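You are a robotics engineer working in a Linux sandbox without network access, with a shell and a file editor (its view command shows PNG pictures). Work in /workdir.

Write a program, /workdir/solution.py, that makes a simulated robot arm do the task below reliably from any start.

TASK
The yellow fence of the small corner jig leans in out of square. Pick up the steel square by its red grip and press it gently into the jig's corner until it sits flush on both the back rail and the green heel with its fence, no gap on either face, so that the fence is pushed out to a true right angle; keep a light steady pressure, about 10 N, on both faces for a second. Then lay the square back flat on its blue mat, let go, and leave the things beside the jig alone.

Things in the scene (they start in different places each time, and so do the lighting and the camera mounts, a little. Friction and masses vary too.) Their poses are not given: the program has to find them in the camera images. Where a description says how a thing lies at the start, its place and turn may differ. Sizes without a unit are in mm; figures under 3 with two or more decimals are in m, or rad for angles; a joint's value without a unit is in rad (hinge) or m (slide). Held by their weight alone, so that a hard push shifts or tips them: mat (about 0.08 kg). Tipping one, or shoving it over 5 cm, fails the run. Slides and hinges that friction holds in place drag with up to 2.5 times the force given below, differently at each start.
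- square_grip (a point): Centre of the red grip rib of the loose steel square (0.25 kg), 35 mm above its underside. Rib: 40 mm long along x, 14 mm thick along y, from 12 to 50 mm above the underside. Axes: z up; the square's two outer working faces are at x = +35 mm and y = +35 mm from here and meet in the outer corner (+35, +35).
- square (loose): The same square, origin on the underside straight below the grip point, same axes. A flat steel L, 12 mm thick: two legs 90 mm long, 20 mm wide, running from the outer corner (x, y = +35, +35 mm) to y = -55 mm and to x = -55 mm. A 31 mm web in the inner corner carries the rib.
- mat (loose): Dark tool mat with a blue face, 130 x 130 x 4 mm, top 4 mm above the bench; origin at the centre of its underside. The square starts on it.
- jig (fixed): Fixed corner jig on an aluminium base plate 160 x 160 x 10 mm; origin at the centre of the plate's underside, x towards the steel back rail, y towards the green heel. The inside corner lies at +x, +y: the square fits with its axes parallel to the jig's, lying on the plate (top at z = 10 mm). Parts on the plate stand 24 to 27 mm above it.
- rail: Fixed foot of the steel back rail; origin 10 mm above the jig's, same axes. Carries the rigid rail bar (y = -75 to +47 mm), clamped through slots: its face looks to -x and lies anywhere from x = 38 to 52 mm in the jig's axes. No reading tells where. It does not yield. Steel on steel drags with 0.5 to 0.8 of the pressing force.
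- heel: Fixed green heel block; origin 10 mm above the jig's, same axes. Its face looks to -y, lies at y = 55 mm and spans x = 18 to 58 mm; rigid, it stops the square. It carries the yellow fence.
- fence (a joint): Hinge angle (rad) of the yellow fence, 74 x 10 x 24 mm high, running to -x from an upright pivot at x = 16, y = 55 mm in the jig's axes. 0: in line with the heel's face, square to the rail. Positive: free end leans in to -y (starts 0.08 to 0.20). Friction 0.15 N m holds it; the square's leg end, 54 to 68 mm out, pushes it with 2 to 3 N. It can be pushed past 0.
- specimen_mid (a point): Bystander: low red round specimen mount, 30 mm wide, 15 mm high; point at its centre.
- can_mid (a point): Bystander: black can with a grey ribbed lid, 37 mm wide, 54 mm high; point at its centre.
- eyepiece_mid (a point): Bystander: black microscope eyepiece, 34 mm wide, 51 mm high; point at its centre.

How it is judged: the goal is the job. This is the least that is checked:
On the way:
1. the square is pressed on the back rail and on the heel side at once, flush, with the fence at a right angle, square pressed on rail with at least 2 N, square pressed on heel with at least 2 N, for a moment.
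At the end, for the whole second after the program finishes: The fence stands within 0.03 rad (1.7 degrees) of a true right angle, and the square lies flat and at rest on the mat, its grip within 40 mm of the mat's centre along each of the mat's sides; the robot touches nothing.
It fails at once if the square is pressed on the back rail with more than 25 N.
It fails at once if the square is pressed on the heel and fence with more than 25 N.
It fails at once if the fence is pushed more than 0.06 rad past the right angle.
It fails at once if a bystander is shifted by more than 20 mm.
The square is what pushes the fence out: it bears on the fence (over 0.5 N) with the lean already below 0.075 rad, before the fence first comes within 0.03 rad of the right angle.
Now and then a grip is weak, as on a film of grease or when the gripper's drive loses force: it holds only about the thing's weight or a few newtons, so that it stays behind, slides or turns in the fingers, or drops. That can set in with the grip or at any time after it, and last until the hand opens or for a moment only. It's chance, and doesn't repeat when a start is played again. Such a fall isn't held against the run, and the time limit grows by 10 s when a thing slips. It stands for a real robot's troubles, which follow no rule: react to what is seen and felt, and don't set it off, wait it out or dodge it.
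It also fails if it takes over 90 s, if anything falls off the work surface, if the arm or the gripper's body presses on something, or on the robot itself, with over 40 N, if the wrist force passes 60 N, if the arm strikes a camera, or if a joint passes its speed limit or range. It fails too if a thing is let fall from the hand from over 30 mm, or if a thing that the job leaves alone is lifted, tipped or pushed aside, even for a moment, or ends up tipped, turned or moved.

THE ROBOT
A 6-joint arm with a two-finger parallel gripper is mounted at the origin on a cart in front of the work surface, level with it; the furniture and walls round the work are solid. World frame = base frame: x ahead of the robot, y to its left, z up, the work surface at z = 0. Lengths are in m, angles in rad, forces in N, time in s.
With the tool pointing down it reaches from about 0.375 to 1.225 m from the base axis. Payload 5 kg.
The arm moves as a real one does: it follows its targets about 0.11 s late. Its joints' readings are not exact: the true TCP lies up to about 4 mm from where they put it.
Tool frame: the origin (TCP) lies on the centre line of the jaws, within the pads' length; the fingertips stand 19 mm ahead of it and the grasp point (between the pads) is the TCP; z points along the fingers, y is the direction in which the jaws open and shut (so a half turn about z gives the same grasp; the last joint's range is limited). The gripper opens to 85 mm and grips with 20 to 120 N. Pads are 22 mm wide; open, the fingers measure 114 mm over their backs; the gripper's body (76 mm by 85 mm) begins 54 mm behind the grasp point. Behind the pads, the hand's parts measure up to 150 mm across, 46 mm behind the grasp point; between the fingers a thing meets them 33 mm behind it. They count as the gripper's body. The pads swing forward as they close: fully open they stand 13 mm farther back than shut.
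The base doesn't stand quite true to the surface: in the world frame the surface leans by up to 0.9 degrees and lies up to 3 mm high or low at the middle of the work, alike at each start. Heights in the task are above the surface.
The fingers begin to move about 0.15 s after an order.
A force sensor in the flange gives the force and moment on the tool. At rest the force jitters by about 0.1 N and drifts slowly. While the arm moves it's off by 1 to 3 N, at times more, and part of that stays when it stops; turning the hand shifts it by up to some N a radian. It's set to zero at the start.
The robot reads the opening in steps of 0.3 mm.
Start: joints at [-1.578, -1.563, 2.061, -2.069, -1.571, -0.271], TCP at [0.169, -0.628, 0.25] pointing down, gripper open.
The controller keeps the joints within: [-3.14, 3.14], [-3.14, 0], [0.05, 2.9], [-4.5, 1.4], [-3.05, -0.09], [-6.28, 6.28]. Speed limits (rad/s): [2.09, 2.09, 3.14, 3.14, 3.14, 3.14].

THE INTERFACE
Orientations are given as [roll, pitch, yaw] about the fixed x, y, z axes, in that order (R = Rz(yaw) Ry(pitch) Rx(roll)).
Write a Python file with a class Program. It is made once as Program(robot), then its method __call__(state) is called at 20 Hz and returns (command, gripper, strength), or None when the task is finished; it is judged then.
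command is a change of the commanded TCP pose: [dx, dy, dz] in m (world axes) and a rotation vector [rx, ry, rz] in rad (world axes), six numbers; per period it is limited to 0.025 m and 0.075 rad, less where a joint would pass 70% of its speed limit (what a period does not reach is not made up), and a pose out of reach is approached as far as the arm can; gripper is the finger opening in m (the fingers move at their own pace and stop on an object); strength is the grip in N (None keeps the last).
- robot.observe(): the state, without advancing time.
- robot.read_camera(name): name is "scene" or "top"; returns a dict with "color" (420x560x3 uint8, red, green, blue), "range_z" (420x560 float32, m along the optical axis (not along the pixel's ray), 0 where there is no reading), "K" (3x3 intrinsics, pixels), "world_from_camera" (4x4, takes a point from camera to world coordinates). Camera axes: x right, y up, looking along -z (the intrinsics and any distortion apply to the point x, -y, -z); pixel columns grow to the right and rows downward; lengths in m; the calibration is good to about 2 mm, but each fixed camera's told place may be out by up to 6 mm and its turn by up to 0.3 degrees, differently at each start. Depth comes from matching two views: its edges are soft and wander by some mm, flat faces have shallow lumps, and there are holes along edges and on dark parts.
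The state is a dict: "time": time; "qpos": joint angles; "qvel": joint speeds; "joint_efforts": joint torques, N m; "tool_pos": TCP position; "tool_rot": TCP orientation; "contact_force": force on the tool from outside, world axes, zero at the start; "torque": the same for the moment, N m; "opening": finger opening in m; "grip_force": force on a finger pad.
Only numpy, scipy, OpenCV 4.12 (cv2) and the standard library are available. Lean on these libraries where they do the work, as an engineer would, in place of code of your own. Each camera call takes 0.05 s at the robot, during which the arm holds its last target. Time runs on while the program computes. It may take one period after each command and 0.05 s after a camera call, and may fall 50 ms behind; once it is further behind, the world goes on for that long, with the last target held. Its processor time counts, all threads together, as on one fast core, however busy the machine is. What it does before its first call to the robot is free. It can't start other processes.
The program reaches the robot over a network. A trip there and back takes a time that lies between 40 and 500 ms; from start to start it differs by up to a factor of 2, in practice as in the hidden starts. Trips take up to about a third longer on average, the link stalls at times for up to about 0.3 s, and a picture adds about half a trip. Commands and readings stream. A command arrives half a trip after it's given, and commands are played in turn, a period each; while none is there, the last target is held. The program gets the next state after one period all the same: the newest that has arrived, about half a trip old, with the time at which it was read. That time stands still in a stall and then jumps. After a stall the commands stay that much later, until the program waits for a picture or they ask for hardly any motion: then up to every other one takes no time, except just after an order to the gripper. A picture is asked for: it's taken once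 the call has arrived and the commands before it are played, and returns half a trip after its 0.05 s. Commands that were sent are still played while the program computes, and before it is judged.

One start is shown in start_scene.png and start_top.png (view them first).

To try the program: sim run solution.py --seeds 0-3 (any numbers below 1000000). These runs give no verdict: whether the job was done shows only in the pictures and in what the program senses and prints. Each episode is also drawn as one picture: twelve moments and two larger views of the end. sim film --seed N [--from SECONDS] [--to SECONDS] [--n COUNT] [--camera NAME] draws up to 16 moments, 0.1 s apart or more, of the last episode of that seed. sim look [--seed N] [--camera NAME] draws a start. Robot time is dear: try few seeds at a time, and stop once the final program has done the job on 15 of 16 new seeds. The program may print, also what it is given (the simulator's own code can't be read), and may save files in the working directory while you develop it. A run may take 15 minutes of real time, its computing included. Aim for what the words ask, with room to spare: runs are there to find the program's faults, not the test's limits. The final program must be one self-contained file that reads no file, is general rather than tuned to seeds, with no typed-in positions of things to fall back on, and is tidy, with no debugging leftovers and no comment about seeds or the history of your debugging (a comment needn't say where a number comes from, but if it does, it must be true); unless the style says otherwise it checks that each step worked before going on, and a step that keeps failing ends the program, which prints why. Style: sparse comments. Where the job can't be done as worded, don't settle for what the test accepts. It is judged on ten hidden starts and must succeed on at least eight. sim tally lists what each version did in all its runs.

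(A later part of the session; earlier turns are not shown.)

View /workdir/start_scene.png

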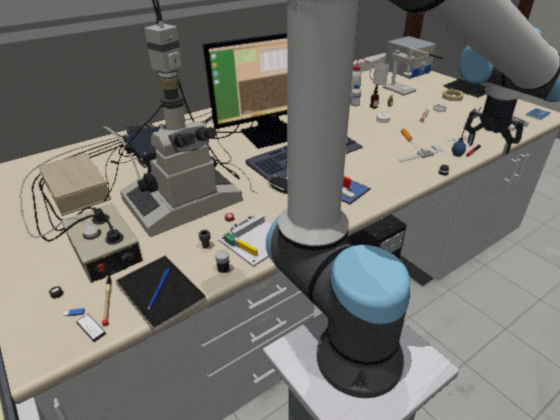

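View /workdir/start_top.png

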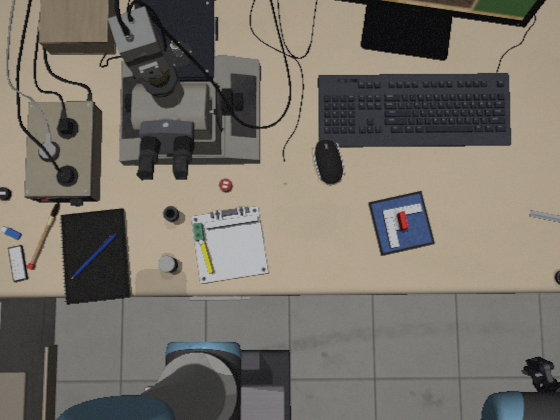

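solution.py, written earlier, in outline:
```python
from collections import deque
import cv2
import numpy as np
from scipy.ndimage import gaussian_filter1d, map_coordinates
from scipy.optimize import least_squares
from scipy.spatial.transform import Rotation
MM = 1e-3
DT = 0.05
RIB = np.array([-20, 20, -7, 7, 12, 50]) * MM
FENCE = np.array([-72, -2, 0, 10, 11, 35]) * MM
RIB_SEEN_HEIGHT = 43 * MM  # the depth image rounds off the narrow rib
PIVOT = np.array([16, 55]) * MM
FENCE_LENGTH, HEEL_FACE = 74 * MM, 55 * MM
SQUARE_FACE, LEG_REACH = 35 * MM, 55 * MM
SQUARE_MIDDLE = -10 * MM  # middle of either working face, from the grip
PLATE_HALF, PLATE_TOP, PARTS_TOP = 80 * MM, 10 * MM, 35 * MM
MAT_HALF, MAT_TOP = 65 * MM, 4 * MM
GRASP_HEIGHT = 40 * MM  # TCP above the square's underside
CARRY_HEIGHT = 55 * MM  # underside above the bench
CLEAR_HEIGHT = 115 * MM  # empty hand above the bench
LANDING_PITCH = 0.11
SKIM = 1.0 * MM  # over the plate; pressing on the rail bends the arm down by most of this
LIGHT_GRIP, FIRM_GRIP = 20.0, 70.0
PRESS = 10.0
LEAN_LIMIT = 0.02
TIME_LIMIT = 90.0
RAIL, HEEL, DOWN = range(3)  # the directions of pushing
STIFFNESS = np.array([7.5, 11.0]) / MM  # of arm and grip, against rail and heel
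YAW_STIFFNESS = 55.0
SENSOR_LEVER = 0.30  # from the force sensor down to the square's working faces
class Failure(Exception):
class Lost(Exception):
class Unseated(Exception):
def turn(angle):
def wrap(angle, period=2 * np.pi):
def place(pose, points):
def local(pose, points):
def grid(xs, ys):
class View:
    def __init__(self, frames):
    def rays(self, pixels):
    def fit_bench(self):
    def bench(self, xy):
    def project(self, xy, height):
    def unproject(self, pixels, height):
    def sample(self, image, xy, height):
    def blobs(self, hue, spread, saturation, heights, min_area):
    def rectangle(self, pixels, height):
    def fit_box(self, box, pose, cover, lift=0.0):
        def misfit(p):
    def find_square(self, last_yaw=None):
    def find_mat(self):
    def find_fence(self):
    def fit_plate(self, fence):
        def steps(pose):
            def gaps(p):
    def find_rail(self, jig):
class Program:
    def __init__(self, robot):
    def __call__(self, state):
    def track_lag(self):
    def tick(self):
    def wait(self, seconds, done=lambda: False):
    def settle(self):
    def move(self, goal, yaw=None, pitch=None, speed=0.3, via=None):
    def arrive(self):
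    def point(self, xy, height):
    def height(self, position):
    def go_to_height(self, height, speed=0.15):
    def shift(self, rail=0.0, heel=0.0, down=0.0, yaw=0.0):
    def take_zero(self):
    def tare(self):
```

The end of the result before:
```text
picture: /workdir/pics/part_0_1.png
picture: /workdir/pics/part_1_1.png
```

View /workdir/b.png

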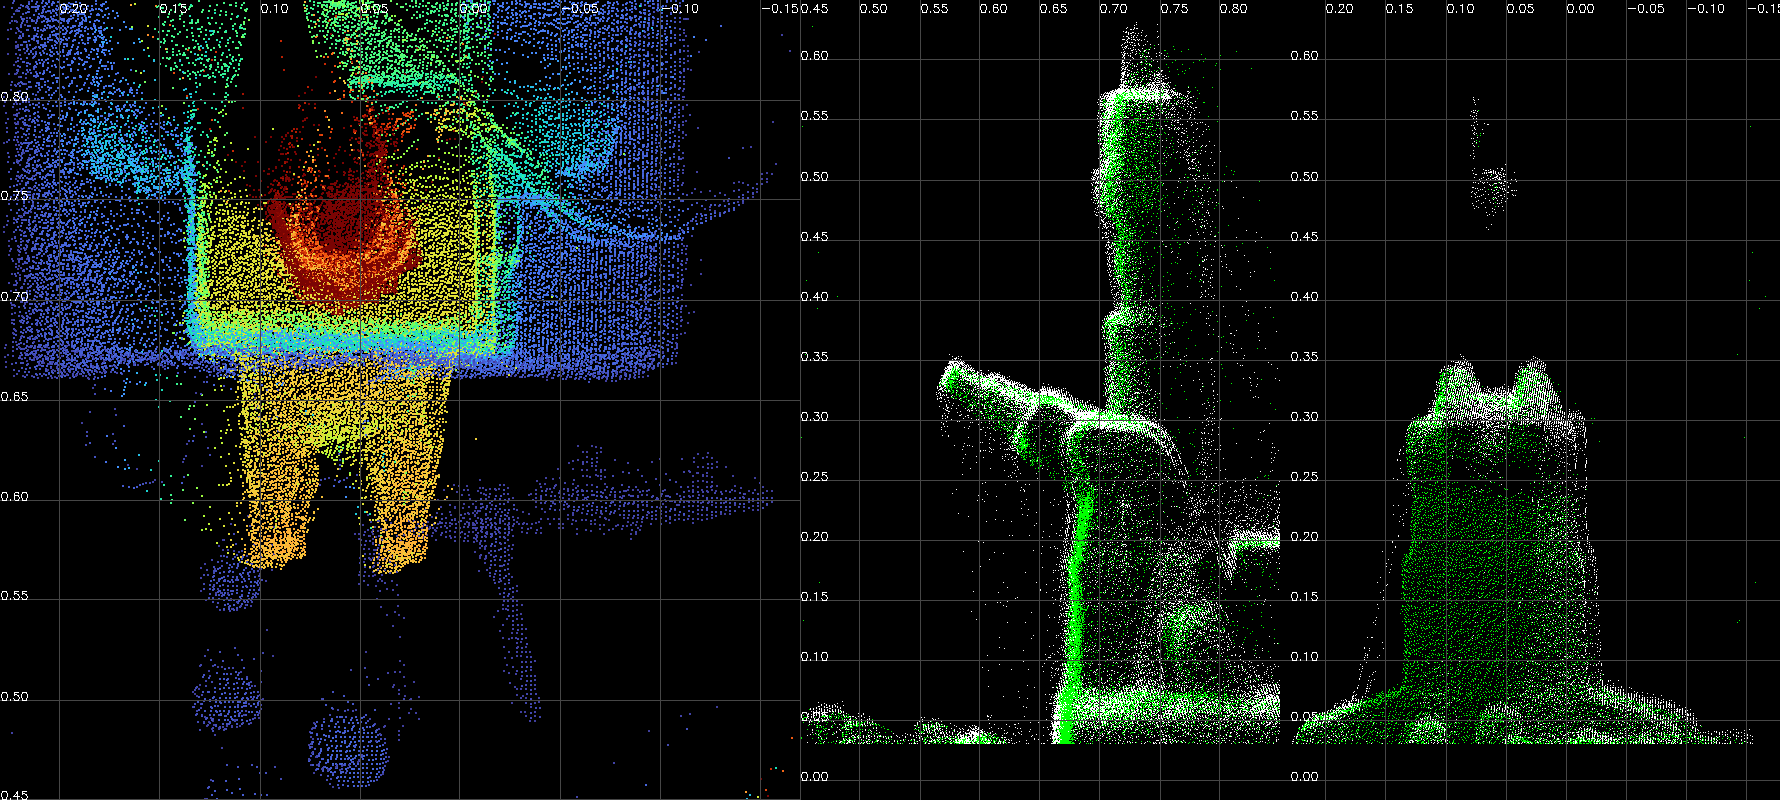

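```bash
cd /workdir; time (for i in $(seq 6 53); do echo $i; done | xargs -P4 -I{} sim look --seed {} --camera top | tail -3); ls pics | head -70
```

```bash
cd /workdir; cat > kin.py <<'E'
import numpy as np,pickle
from scipy.spatial.transform import Rotation
d=[.1807,0,0,.17415,.11985,.11655];a=[0,-.6127,-.57155,0,0,0];al=[np.pi/2,0,0,np.pi/2,-np.pi/2,0]
def frames(q):
    T=np.diag([-1.,-1,1,1]);out=[]
    for i in range(6):
        c,s,ca,sa=np.cos(q[i]),np.sin(q[i]),np.cos(al[i]),np.sin(al[i])
        T=T@np.array([[c,-s*ca,s*sa,a[i]*c],[s,c*ca,-c*sa,a[i]*s],[0,sa,ca,d[i]],[0,0,0,1]]);out.append(T)
    return out
if __name__=='__main__':
    log=pickle.load(open('data/r5712.pkl','rb'))[0]
    for l in log[::150]:
        F=frames(l['qpos']);T=F[-1];print(l['qpos'].round(2),(T[:3,:3].T@(l['tool_pos']-T[:3,3])).round(4),(Rotation.from_matrix(T[:3,:3]).inv()*Rotation.from_euler('xyz',l['tool_rot'])).as_rotvec().round(3),F[4][:3,3].round(3),F[3][:3,3].round(3))
E
python3 kin.py
```

```text
picture: /workdir/pics/look_46.png
picture: /workdir/pics/look_48.png
picture: /workdir/pics/look_47.png
film_10_0.png
film_11_1.png
film_15_0.png
film_15_1.png
film_15_2.png
film_15_3.png
film_7_2.png
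film_8_2.png
film_9_1.png
look_1.png
look_10.png
look_11.png
look_12.png
look_13.png
look_14.png
look_15.png
look_16.png
look_17.png
look_18.png
look_19.png
look_2.png
look_20.png
look_21.png
look_22.png
look_23.png
look_24.png
look_25.png
look_26.png
look_27.png
look_28.png
look_29.png
look_3.png
look_30.png
look_31.png
look_32.png
look_33.png
look_34.png
look_35.png
look_36.png
look_37.png
look_38.png
look_39.png
look_4.png
look_40.png
look_41.png
look_42.png
look_43.png
look_44.png
look_45.png
look_46.png
look_47.png
look_48.png
look_5.png
look_6.png
look_7.png
look_8.png
look_9.png
part_0_1.png
part_1_1.png

real	0m40.503s
user	0m1.684s
sys	0m0.499s
```

```text
[-1.58 -1.56  2.06 -2.07 -1.57 -0.27] [1.000e-04 4.000e-04 1.535e-01] [ 0.     0.    -1.571] [ 0.17  -0.628  0.52 ] [ 0.171 -0.508  0.52 ]
[-0.53 -1.53  2.41 -2.56 -1.53  2.78] [-1.000e-04 -1.000e-04  1.533e-01] [ 0.    -0.    -1.571] [ 0.525 -0.108  0.365] [ 0.422 -0.048  0.352]
[-0.49 -1.42  2.37 -2.53 -1.57  2.86] [-1.000e-04 -2.000e-04  1.534e-01] [-0.    -0.    -1.571] [ 0.561 -0.105  0.323] [ 0.456 -0.048  0.322]
[-0.47 -1.41  2.35 -2.52 -1.57  2.89] [-1.000e-04 -2.000e-04  1.534e-01] [ 0.    -0.    -1.571] [ 0.573 -0.094  0.323] [ 0.466 -0.04   0.322]
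[-0.45 -1.41  2.35 -2.52 -1.57  2.91] [-1.000e-04 -1.000e-04  1.534e-01] [ 0.    -0.    -1.571] [ 0.576 -0.082  0.323] [ 0.468 -0.031  0.322]
[-0.82 -1.44  2.43 -2.66 -1.5   2.53] [-1.000e-04 -1.000e-04  1.533e-01] [ 0.    -0.    -1.571] [ 0.478 -0.258  0.322] [ 0.397 -0.171  0.311]
```

```bash
cd /workdir; cat > t.py <<'E'
from solution import *
import pickle,glob
d=pickle.load(open('data/g1.pkl','rb'));v=View(d['top'][:1])
out=[];ims=[]
for n in range(1,49):
    im=cv2.imread(f'pics/look_{n}.png')
    if n==1: print(im.shape)
    im=cv2.resize(im,(560,420));ims.append(cv2.putText(im[130:310,150:450].copy(),str(n),(2,175),0,.5,(0,0,255)))
    v.rgb=im[...,::-1].astype(np.float32);v.hue,v.sat,v.val=cv2.split(cv2.cvtColor(v.rgb/255,cv2.COLOR_RGB2HSV))
    v.height=np.full((420,560),.03);f=v.find_fence();j=None if f is None else v.fit_plate(f)
    v.height[:]=.004;m=v.find_mat()
    v.height[:]=.046;s=v.find_square(0)
    print(n,j if j is None else np.r_[j[:2],wrap(j[2]),wrap(f[2]-j[2]),place(j,[.01,.02])].round(3),m if m is None else m[:2].round(2),s and s[0].round(2))
cv2.imwrite('a.png',np.vstack([np.hstack(ims[i:i+6]) for i in range(0,48,6)]))
E
python3 t.py
```

View /workdir/a.png

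```text
(420, 560, 3)
1 [ 0.503 -0.155 -0.133  0.109  0.515 -0.136] [ 0.54 -0.41] [ 0.55 -0.4   0.08]
2 [ 0.469 -0.023  0.177  0.198  0.476 -0.001] [ 0.46 -0.33] [ 0.48 -0.33 -0.19]
3 [ 0.465  0.016 -0.128  0.132  0.477  0.035] [ 0.53 -0.37] [ 0.54 -0.36  0.06]
4 [ 0.479 -0.173 -0.287  0.179  0.494 -0.157] [ 0.51 -0.38] [ 0.5  -0.37  1.5 ]
5 None [ 0.51 -0.37] [ 0.53 -0.37  0.04]
6 [ 0.58  -0.105 -0.013  0.112  0.591 -0.086] [ 0.43 -0.4 ] [ 0.44 -0.38 -0.47]
7 [ 0.542 -0.02  -0.015  0.112  0.553 -0.001] [ 0.48 -0.24] [ 0.48 -0.25 -0.2 ]
8 [ 0.571 -0.087  0.193  0.136  0.577 -0.065] [ 0.51 -0.28] [ 0.52 -0.26 -0.4 ]
9 [ 0.545 -0.037 -0.248  0.162  0.56  -0.02 ] [ 0.43 -0.29] [ 0.44 -0.28  0.32]
10 [ 0.474 -0.053  0.2    0.19   0.48  -0.031] [ 0.47 -0.41] [ 0.48 -0.41 -0.32]
11 [ 0.495 -0.052  0.108  0.162  0.503 -0.031] [ 0.44 -0.46] [ 0.45 -0.46  0.11]
12 None None [ 0.45 -0.33  0.01]
13 [ 0.513 -0.135  0.137  0.188  0.52  -0.114] [ 0.47 -0.36] [ 0.46 -0.37 -0.27]
14 [ 0.553  0.015 -0.036  0.154  0.564  0.034] [ 0.46 -0.27] [ 0.47 -0.26 -0.19]
15 [ 0.468  0.011 -0.129  0.093  0.481  0.03 ] None [ 0.51 -0.28  0.31]
16 [ 0.535 -0.13   0.068  0.105  0.543 -0.109] [ 0.42 -0.39] [ 0.44 -0.38 -0.47]
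17 [ 0.526 -0.047 -0.296  0.118  0.541 -0.031] [ 0.41 -0.45] [ 0.42 -0.43  0.26]
18 [ 0.51  -0.003 -0.131  0.135  0.522  0.016] [ 0.47 -0.38] [ 0.49 -0.36 -0.41]
19 [ 0.475 -0.035 -0.067  0.078  0.486 -0.016] [ 0.48 -0.41] [ 0.5  -0.4  -0.23]
20 [ 0.506 -0.004  0.221  0.172  0.511  0.018] [ 0.5  -0.32] [ 0.5  -0.31  0.08]
21 [ 0.439 -0.165 -0.108  0.148  0.451 -0.146] [ 0.48 -0.36] [ 0.5  -0.35 -0.1 ]
22 [ 0.573  0.049 -0.225  0.186  0.587  0.066] [ 0.45 -0.24] [ 0.47 -0.23 -0.31]
23 [0.461 0.035 0.202 0.085 0.467 0.056] [ 0.48 -0.2 ] [ 0.48 -0.19  0.04]
24 [ 0.453 -0.005  0.057  0.183  0.462  0.016] [ 0.43 -0.29] [ 0.44 -0.29 -0.2 ]
25 [ 0.6   -0.031  0.059  0.123  0.609 -0.01 ] [ 0.48 -0.31] [ 0.5  -0.29 -0.22]
26 [ 0.585 -0.113  0.273  0.109  0.589 -0.091] [ 0.51 -0.42] [ 0.52 -0.42 -0.24]
27 [ 0.506 -0.108 -0.277  0.118  0.521 -0.091] [ 0.48 -0.3 ] [ 0.5  -0.3  -0.11]
28 [ 0.451 -0.06   0.016  0.191  0.461 -0.04 ] [ 0.5  -0.25] [ 0.48 -0.26 -0.15]
29 None None [ 0.46 -0.2   0.33]
30 None None [ 0.44 -0.35  0.46]
31 [ 0.472 -0.031 -0.065  0.193  0.483 -0.011] [ 0.5  -0.42] [ 0.51 -0.41  0.16]
32 [ 0.462 -0.242  0.09   0.096  0.47  -0.221] [ 0.43 -0.45] [ 0.43 -0.44 -0.19]
33 [ 0.461  0.007 -0.272  0.156  0.476  0.024] [ 0.45 -0.27] [ 0.45 -0.25 -1.51]
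34 [ 0.482 -0.051  0.1    0.102  0.49  -0.03 ] [ 0.49 -0.24] [ 0.5  -0.23 -0.26]
35 [ 0.517 -0.102 -0.271  0.078  0.532 -0.086] [ 0.46 -0.4 ] [ 0.48 -0.38 -0.34]
36 None None [ 0.48 -0.35 -1.28]
37 [ 0.485 -0.109  0.216  0.178  0.49  -0.088] [ 0.42 -0.35] [ 0.42 -0.33  0.23]
38 [ 0.49  -0.15   0.245  0.114  0.495 -0.129] [ 0.49 -0.48] [ 0.5  -0.47  0.03]
39 [ 0.459 -0.032 -0.054  0.19   0.47  -0.013] [ 0.44 -0.46] [ 0.44 -0.44  0.11]
40 [ 0.451 -0.112  0.204  0.147  0.457 -0.091] [ 0.5  -0.33] [ 0.51 -0.31  0.22]
41 [ 0.504 -0.108  0.008  0.083  0.514 -0.088] [ 0.5  -0.33] [ 0.48 -0.35  0.04]
42 [ 0.529 -0.04   0.194  0.174  0.535 -0.018] [ 0.47 -0.25] [ 0.49 -0.24  0.03]
43 [ 0.453 -0.224 -0.237  0.126  0.467 -0.207] [ 0.42 -0.44] [ 0.44 -0.42  0.12]
44 [ 0.546 -0.13   0.031  0.171  0.555 -0.11 ] [ 0.45 -0.45] [ 0.47 -0.46  0.32]
45 [ 0.5   -0.173 -0.09   0.097  0.511 -0.154] [ 0.51 -0.44] [ 0.51 -0.42  0.25]
46 [ 0.505 -0.027  0.142  0.173  0.512 -0.006] [ 0.46 -0.32] [ 0.47 -0.32 -0.04]
47 [ 0.582 -0.058 -0.015  0.087  0.593 -0.038] [ 0.5  -0.36] [ 0.52 -0.35 -0.55]
48 [ 0.557 -0.109 -0.148  0.161  0.57  -0.09 ] [ 0.49 -0.46] [ 0.49 -0.45  0.31]
```

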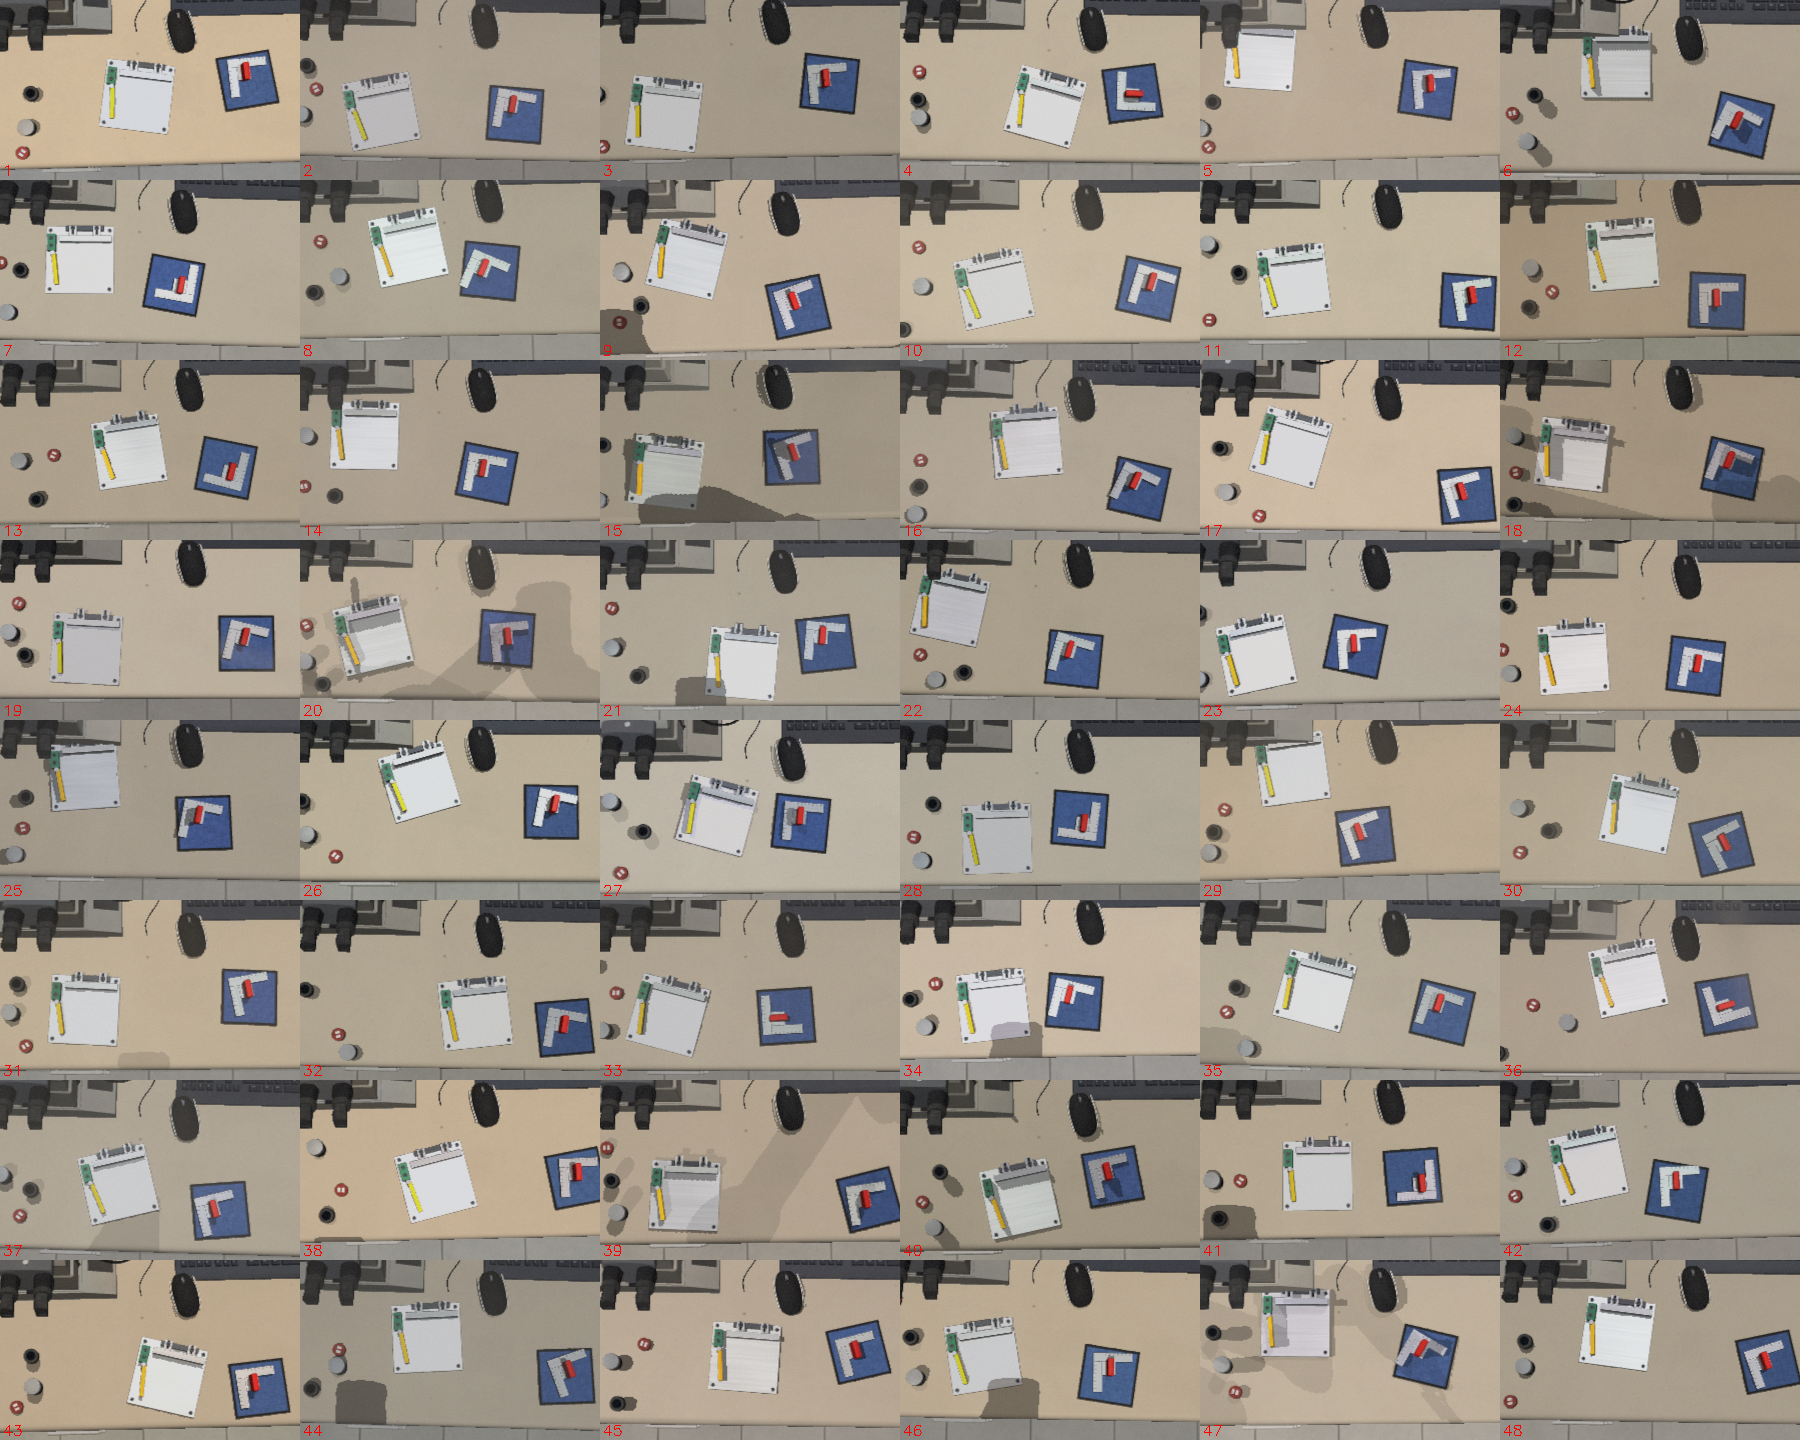

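```bash
cd /workdir; cat > t.py <<'E'
from solution import *
for n in range(1,49):
    im=cv2.imread(f'pics/look_{n}.png')[140:300,130:480,::-1].astype(np.float32)
    h,s,v=cv2.split(cv2.cvtColor(im/255,cv2.COLOR_RGB2HSV));r,g,b=cv2.split(im)
    def top(score,k):
        i=np.argsort(-score.ravel())[:k];return '%4.0f %.2f %.2f'%(np.median(wrap(h.ravel()[i],360)),np.median(s.ravel()[i]),np.median(v.ravel()[i]))
    print(n,'bench %3.0f %.2f %.2f'%(np.median(h),np.median(s),np.median(v)),'| Y',top(np.minimum(r,g)-b,130),'| R',top(r-np.maximum(g,b),90),'| B',top(b-r,1500),'| G',top(g-r,60), '| dark',np.percentile(im.reshape(-1,3),.5,axis=0))
ims=[cv2.resize(cv2.imread(f'pics/look_{n}.png')[130:300,130:430],None,fx=2,fy=2,interpolation=cv2.INTER_CUBIC) for n in (5,12,15,29,22,20,25,14,18)]
cv2.imwrite('a.png',np.vstack([np.hstack(ims[i:i+3]) for i in (0,3,6)]))
E
python3 t.py; mkdir -p looks; cp pics/look_*.png looks/; for i in 8 9 10 11 12 16 17 18 19 20 21 26 27 28 29 30 31 33 34 35; do f=$(sim look --seed $i --camera top | awk '{print $2}'); m=$(md5sum < $f); for g in looks/*.png; do [ "$(md5sum < $g)" = "$m" ] && echo seed $i $g; done; done
```

View /workdir/a.png

```text
1 bench  35 0.25 0.80 | Y   60 0.78 0.84 | R    3 0.77 0.82 | B -139 0.47 0.55 | G  144 0.41 0.53 | dark [32. 30. 30.]
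2 bench  35 0.15 0.67 | Y   59 0.66 0.73 | R    2 0.64 0.72 | B -138 0.43 0.53 | G  150 0.35 0.52 | dark [48. 46. 44.]
3 bench  37 0.17 0.64 | Y   52 0.80 0.75 | R    2 0.76 0.74 | B -140 0.49 0.47 | G  153 0.42 0.42 | dark [27. 26. 26.]
4 bench  37 0.18 0.74 | Y   53 0.78 0.85 | R    2 0.75 0.78 | B -139 0.47 0.51 | G  153 0.43 0.55 | dark [29. 29. 28.]
5 bench  34 0.19 0.71 | Y   45 0.70 0.91 | R    2 0.74 0.80 | B -136 0.44 0.54 | G -138 0.47 0.55 | dark [45. 43. 42.]
6 bench  36 0.17 0.67 | Y   45 0.81 0.84 | R    2 0.79 0.69 | B -138 0.48 0.51 | G  153 0.42 0.40 | dark [27. 26. 27.]
7 bench  39 0.16 0.71 | Y   56 0.78 0.85 | R    1 0.72 0.82 | B -138 0.51 0.58 | G  151 0.43 0.53 | dark [31. 31. 31.]
8 bench  41 0.15 0.67 | Y   45 0.68 0.84 | R    2 0.67 0.84 | B -138 0.41 0.53 | G  147 0.36 0.53 | dark [49. 48. 45.]
9 bench  35 0.19 0.74 | Y   46 0.81 0.87 | R    2 0.79 0.87 | B -139 0.46 0.53 | G  147 0.39 0.45 | dark [34. 32. 33.]
10 bench  38 0.18 0.78 | Y   59 0.64 0.83 | R    3 0.63 0.82 | B -139 0.40 0.58 | G  147 0.33 0.60 | dark [57. 55. 51.]
11 bench  39 0.17 0.76 | Y   59 0.79 0.84 | R    2 0.77 0.84 | B -138 0.50 0.53 | G  148 0.43 0.52 | dark [30. 29. 29.]
12 bench  35 0.24 0.64 | Y   46 0.70 0.78 | R    2 0.71 0.74 | B -138 0.35 0.44 | G  137 0.29 0.43 | dark [49. 46. 41.]
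13 bench  37 0.19 0.67 | Y   47 0.80 0.91 | R    2 0.78 0.72 | B -141 0.48 0.51 | G  148 0.42 0.49 | dark [29. 29. 28.]
14 bench  36 0.17 0.67 | Y   43 0.68 0.80 | R    2 0.73 0.74 | B -138 0.48 0.53 | G  149 0.32 0.48 | dark [35. 34. 34.]
15 bench  38 0.17 0.62 | Y   44 0.81 0.84 | R    2 0.66 0.66 | B -136 0.31 0.45 | G  152 0.42 0.39 | dark [30. 30. 30.]
16 bench  36 0.16 0.68 | Y   46 0.67 0.82 | R    2 0.76 0.77 | B -139 0.51 0.49 | G  144 0.33 0.53 | dark [43. 43. 44.]
17 bench  34 0.20 0.79 | Y   52 0.79 0.84 | R    2 0.74 0.84 | B -139 0.47 0.51 | G  146 0.41 0.53 | dark [30. 29. 29.]
18 bench  35 0.22 0.63 | Y   43 0.82 0.84 | R    2 0.81 0.65 | B -140 0.46 0.39 | G  147 0.40 0.44 | dark [28. 27. 26.]
19 bench  36 0.16 0.73 | Y   58 0.78 0.73 | R    2 0.73 0.73 | B -137 0.42 0.53 | G  153 0.41 0.52 | dark [28. 28. 28.]
20 bench  36 0.18 0.69 | Y   44 0.70 0.85 | R    2 0.68 0.70 | B -133 0.37 0.48 | G  142 0.32 0.50 | dark [57. 54. 51.]
21 bench  38 0.14 0.68 | Y   47 0.71 0.84 | R    1 0.71 0.81 | B -139 0.45 0.50 | G  151 0.37 0.53 | dark [38. 38. 38.]
22 bench  39 0.17 0.65 | Y   46 0.81 0.80 | R    2 0.79 0.77 | B -139 0.50 0.53 | G  150 0.42 0.46 | dark [30. 29. 29.]
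23 bench  37 0.13 0.69 | Y   48 0.80 0.85 | R    1 0.75 0.84 | B -138 0.50 0.53 | G  156 0.45 0.51 | dark [30. 30. 31.]
24 bench  36 0.20 0.69 | Y   43 0.82 0.85 | R    2 0.80 0.83 | B -138 0.49 0.53 | G  147 0.39 0.44 | dark [29. 29. 29.]
25 bench  37 0.14 0.64 | Y   45 0.72 0.74 | R    1 0.76 0.72 | B -137 0.51 0.53 | G  155 0.37 0.45 | dark [35. 35. 35.]
26 bench  41 0.18 0.73 | Y   61 0.76 0.86 | R    2 0.68 0.85 | B -140 0.48 0.51 | G  151 0.42 0.56 | dark [30. 29. 30.]
27 bench  40 0.12 0.73 | Y   57 0.78 0.82 | R    1 0.78 0.78 | B -138 0.53 0.54 | G  156 0.44 0.47 | dark [29. 29. 30.]
28 bench  41 0.12 0.68 | Y   57 0.79 0.71 | R    2 0.75 0.70 | B -140 0.52 0.53 | G  156 0.44 0.50 | dark [26. 26. 27.]
29 bench  36 0.21 0.73 | Y   55 0.65 0.82 | R    3 0.65 0.82 | B -135 0.33 0.51 | G  141 0.29 0.48 | dark [60. 57. 52.]
30 bench  39 0.18 0.69 | Y   47 0.64 0.83 | R    2 0.65 0.73 | B -137 0.35 0.47 | G  145 0.28 0.49 | dark [57. 54. 51.]
31 bench  37 0.21 0.74 | Y   49 0.70 0.81 | R    2 0.70 0.80 | B -135 0.39 0.54 | G  142 0.34 0.48 | dark [41. 39. 37.]
32 bench  39 0.17 0.69 | Y   49 0.80 0.78 | R    2 0.78 0.78 | B -139 0.48 0.45 | G  151 0.43 0.50 | dark [26. 25. 25.]
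33 bench  37 0.17 0.68 | Y   48 0.71 0.76 | R    2 0.70 0.72 | B -137 0.41 0.49 | G  146 0.36 0.48 | dark [39. 38. 36.]
34 bench  35 0.18 0.78 | Y   54 0.78 0.86 | R    3 0.75 0.86 | B -139 0.48 0.53 | G  152 0.43 0.56 | dark [32. 31. 31.]
35 bench  39 0.16 0.70 | Y   51 0.70 0.86 | R    2 0.69 0.84 | B -140 0.43 0.53 | G  146 0.38 0.57 | dark [42. 41. 39.]
36 bench  35 0.17 0.67 | Y   42 0.61 0.86 | R    2 0.68 0.80 | B -135 0.34 0.47 | G  140 0.22 0.50 | dark [43. 42. 40.]
37 bench  38 0.14 0.68 | Y   52 0.65 0.79 | R    2 0.62 0.78 | B -138 0.41 0.54 | G  148 0.35 0.56 | dark [49. 48. 47.]
38 bench  35 0.24 0.76 | Y   60 0.78 0.85 | R    2 0.77 0.84 | B -141 0.45 0.53 | G  144 0.41 0.58 | dark [31. 30. 28.]
39 bench  34 0.20 0.67 | Y   47 0.81 0.87 | R    2 0.80 0.72 | B -139 0.49 0.47 | G  151 0.43 0.45 | dark [28. 26. 27.]
40 bench  39 0.18 0.63 | Y   45 0.80 0.74 | R    2 0.81 0.66 | B -138 0.48 0.48 | G  148 0.42 0.39 | dark [26. 26. 26.]
41 bench  37 0.19 0.70 | Y   51 0.81 0.79 | R    2 0.75 0.78 | B -140 0.48 0.49 | G  147 0.41 0.48 | dark [28. 27. 27.]
42 bench  37 0.14 0.65 | Y   46 0.81 0.80 | R    1 0.73 0.75 | B -141 0.50 0.47 | G  152 0.43 0.50 | dark [27. 27. 27.]
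43 bench  35 0.24 0.73 | Y   46 0.81 0.87 | R    2 0.80 0.84 | B -139 0.46 0.52 | G  147 0.41 0.51 | dark [30. 28. 27.]
44 bench  40 0.13 0.61 | Y   48 0.69 0.76 | R    1 0.70 0.67 | B -139 0.46 0.49 | G  150 0.37 0.46 | dark [41. 40. 38.]
45 bench  33 0.19 0.71 | Y   42 0.81 0.85 | R    1 0.79 0.72 | B -139 0.48 0.53 | G  149 0.40 0.47 | dark [29. 27. 28.]
46 bench  36 0.21 0.73 | Y   60 0.76 0.78 | R    3 0.75 0.78 | B -142 0.48 0.54 | G  144 0.42 0.49 | dark [32. 31. 30.]
47 bench  35 0.18 0.72 | Y   44 0.80 0.86 | R    2 0.80 0.76 | B -139 0.47 0.51 | G  149 0.41 0.52 | dark [33. 33. 33.]
48 bench  37 0.17 0.66 | Y   44 0.81 0.85 | R    1 0.78 0.81 | B -140 0.48 0.47 | G  149 0.40 0.44 | dark [29. 28. 28.]
seed 8 looks/look_1.png
seed 9 looks/look_4.png
seed 10 looks/look_5.png
seed 11 looks/look_6.png
seed 12 looks/look_7.png
seed 16 looks/look_11.png
seed 17 looks/look_12.png
seed 18 looks/look_13.png
seed 19 looks/look_14.png
seed 20 looks/look_15.png
seed 21 looks/look_16.png
seed 26 looks/look_21.png
seed 27 looks/look_22.png
seed 28 looks/look_23.png
seed 29 looks/look_24.png
seed 30 looks/look_25.png
seed 31 looks/look_26.png
seed 33 looks/look_27.png
seed 34 looks/look_29.png
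seed 35 looks/look_30.png
```

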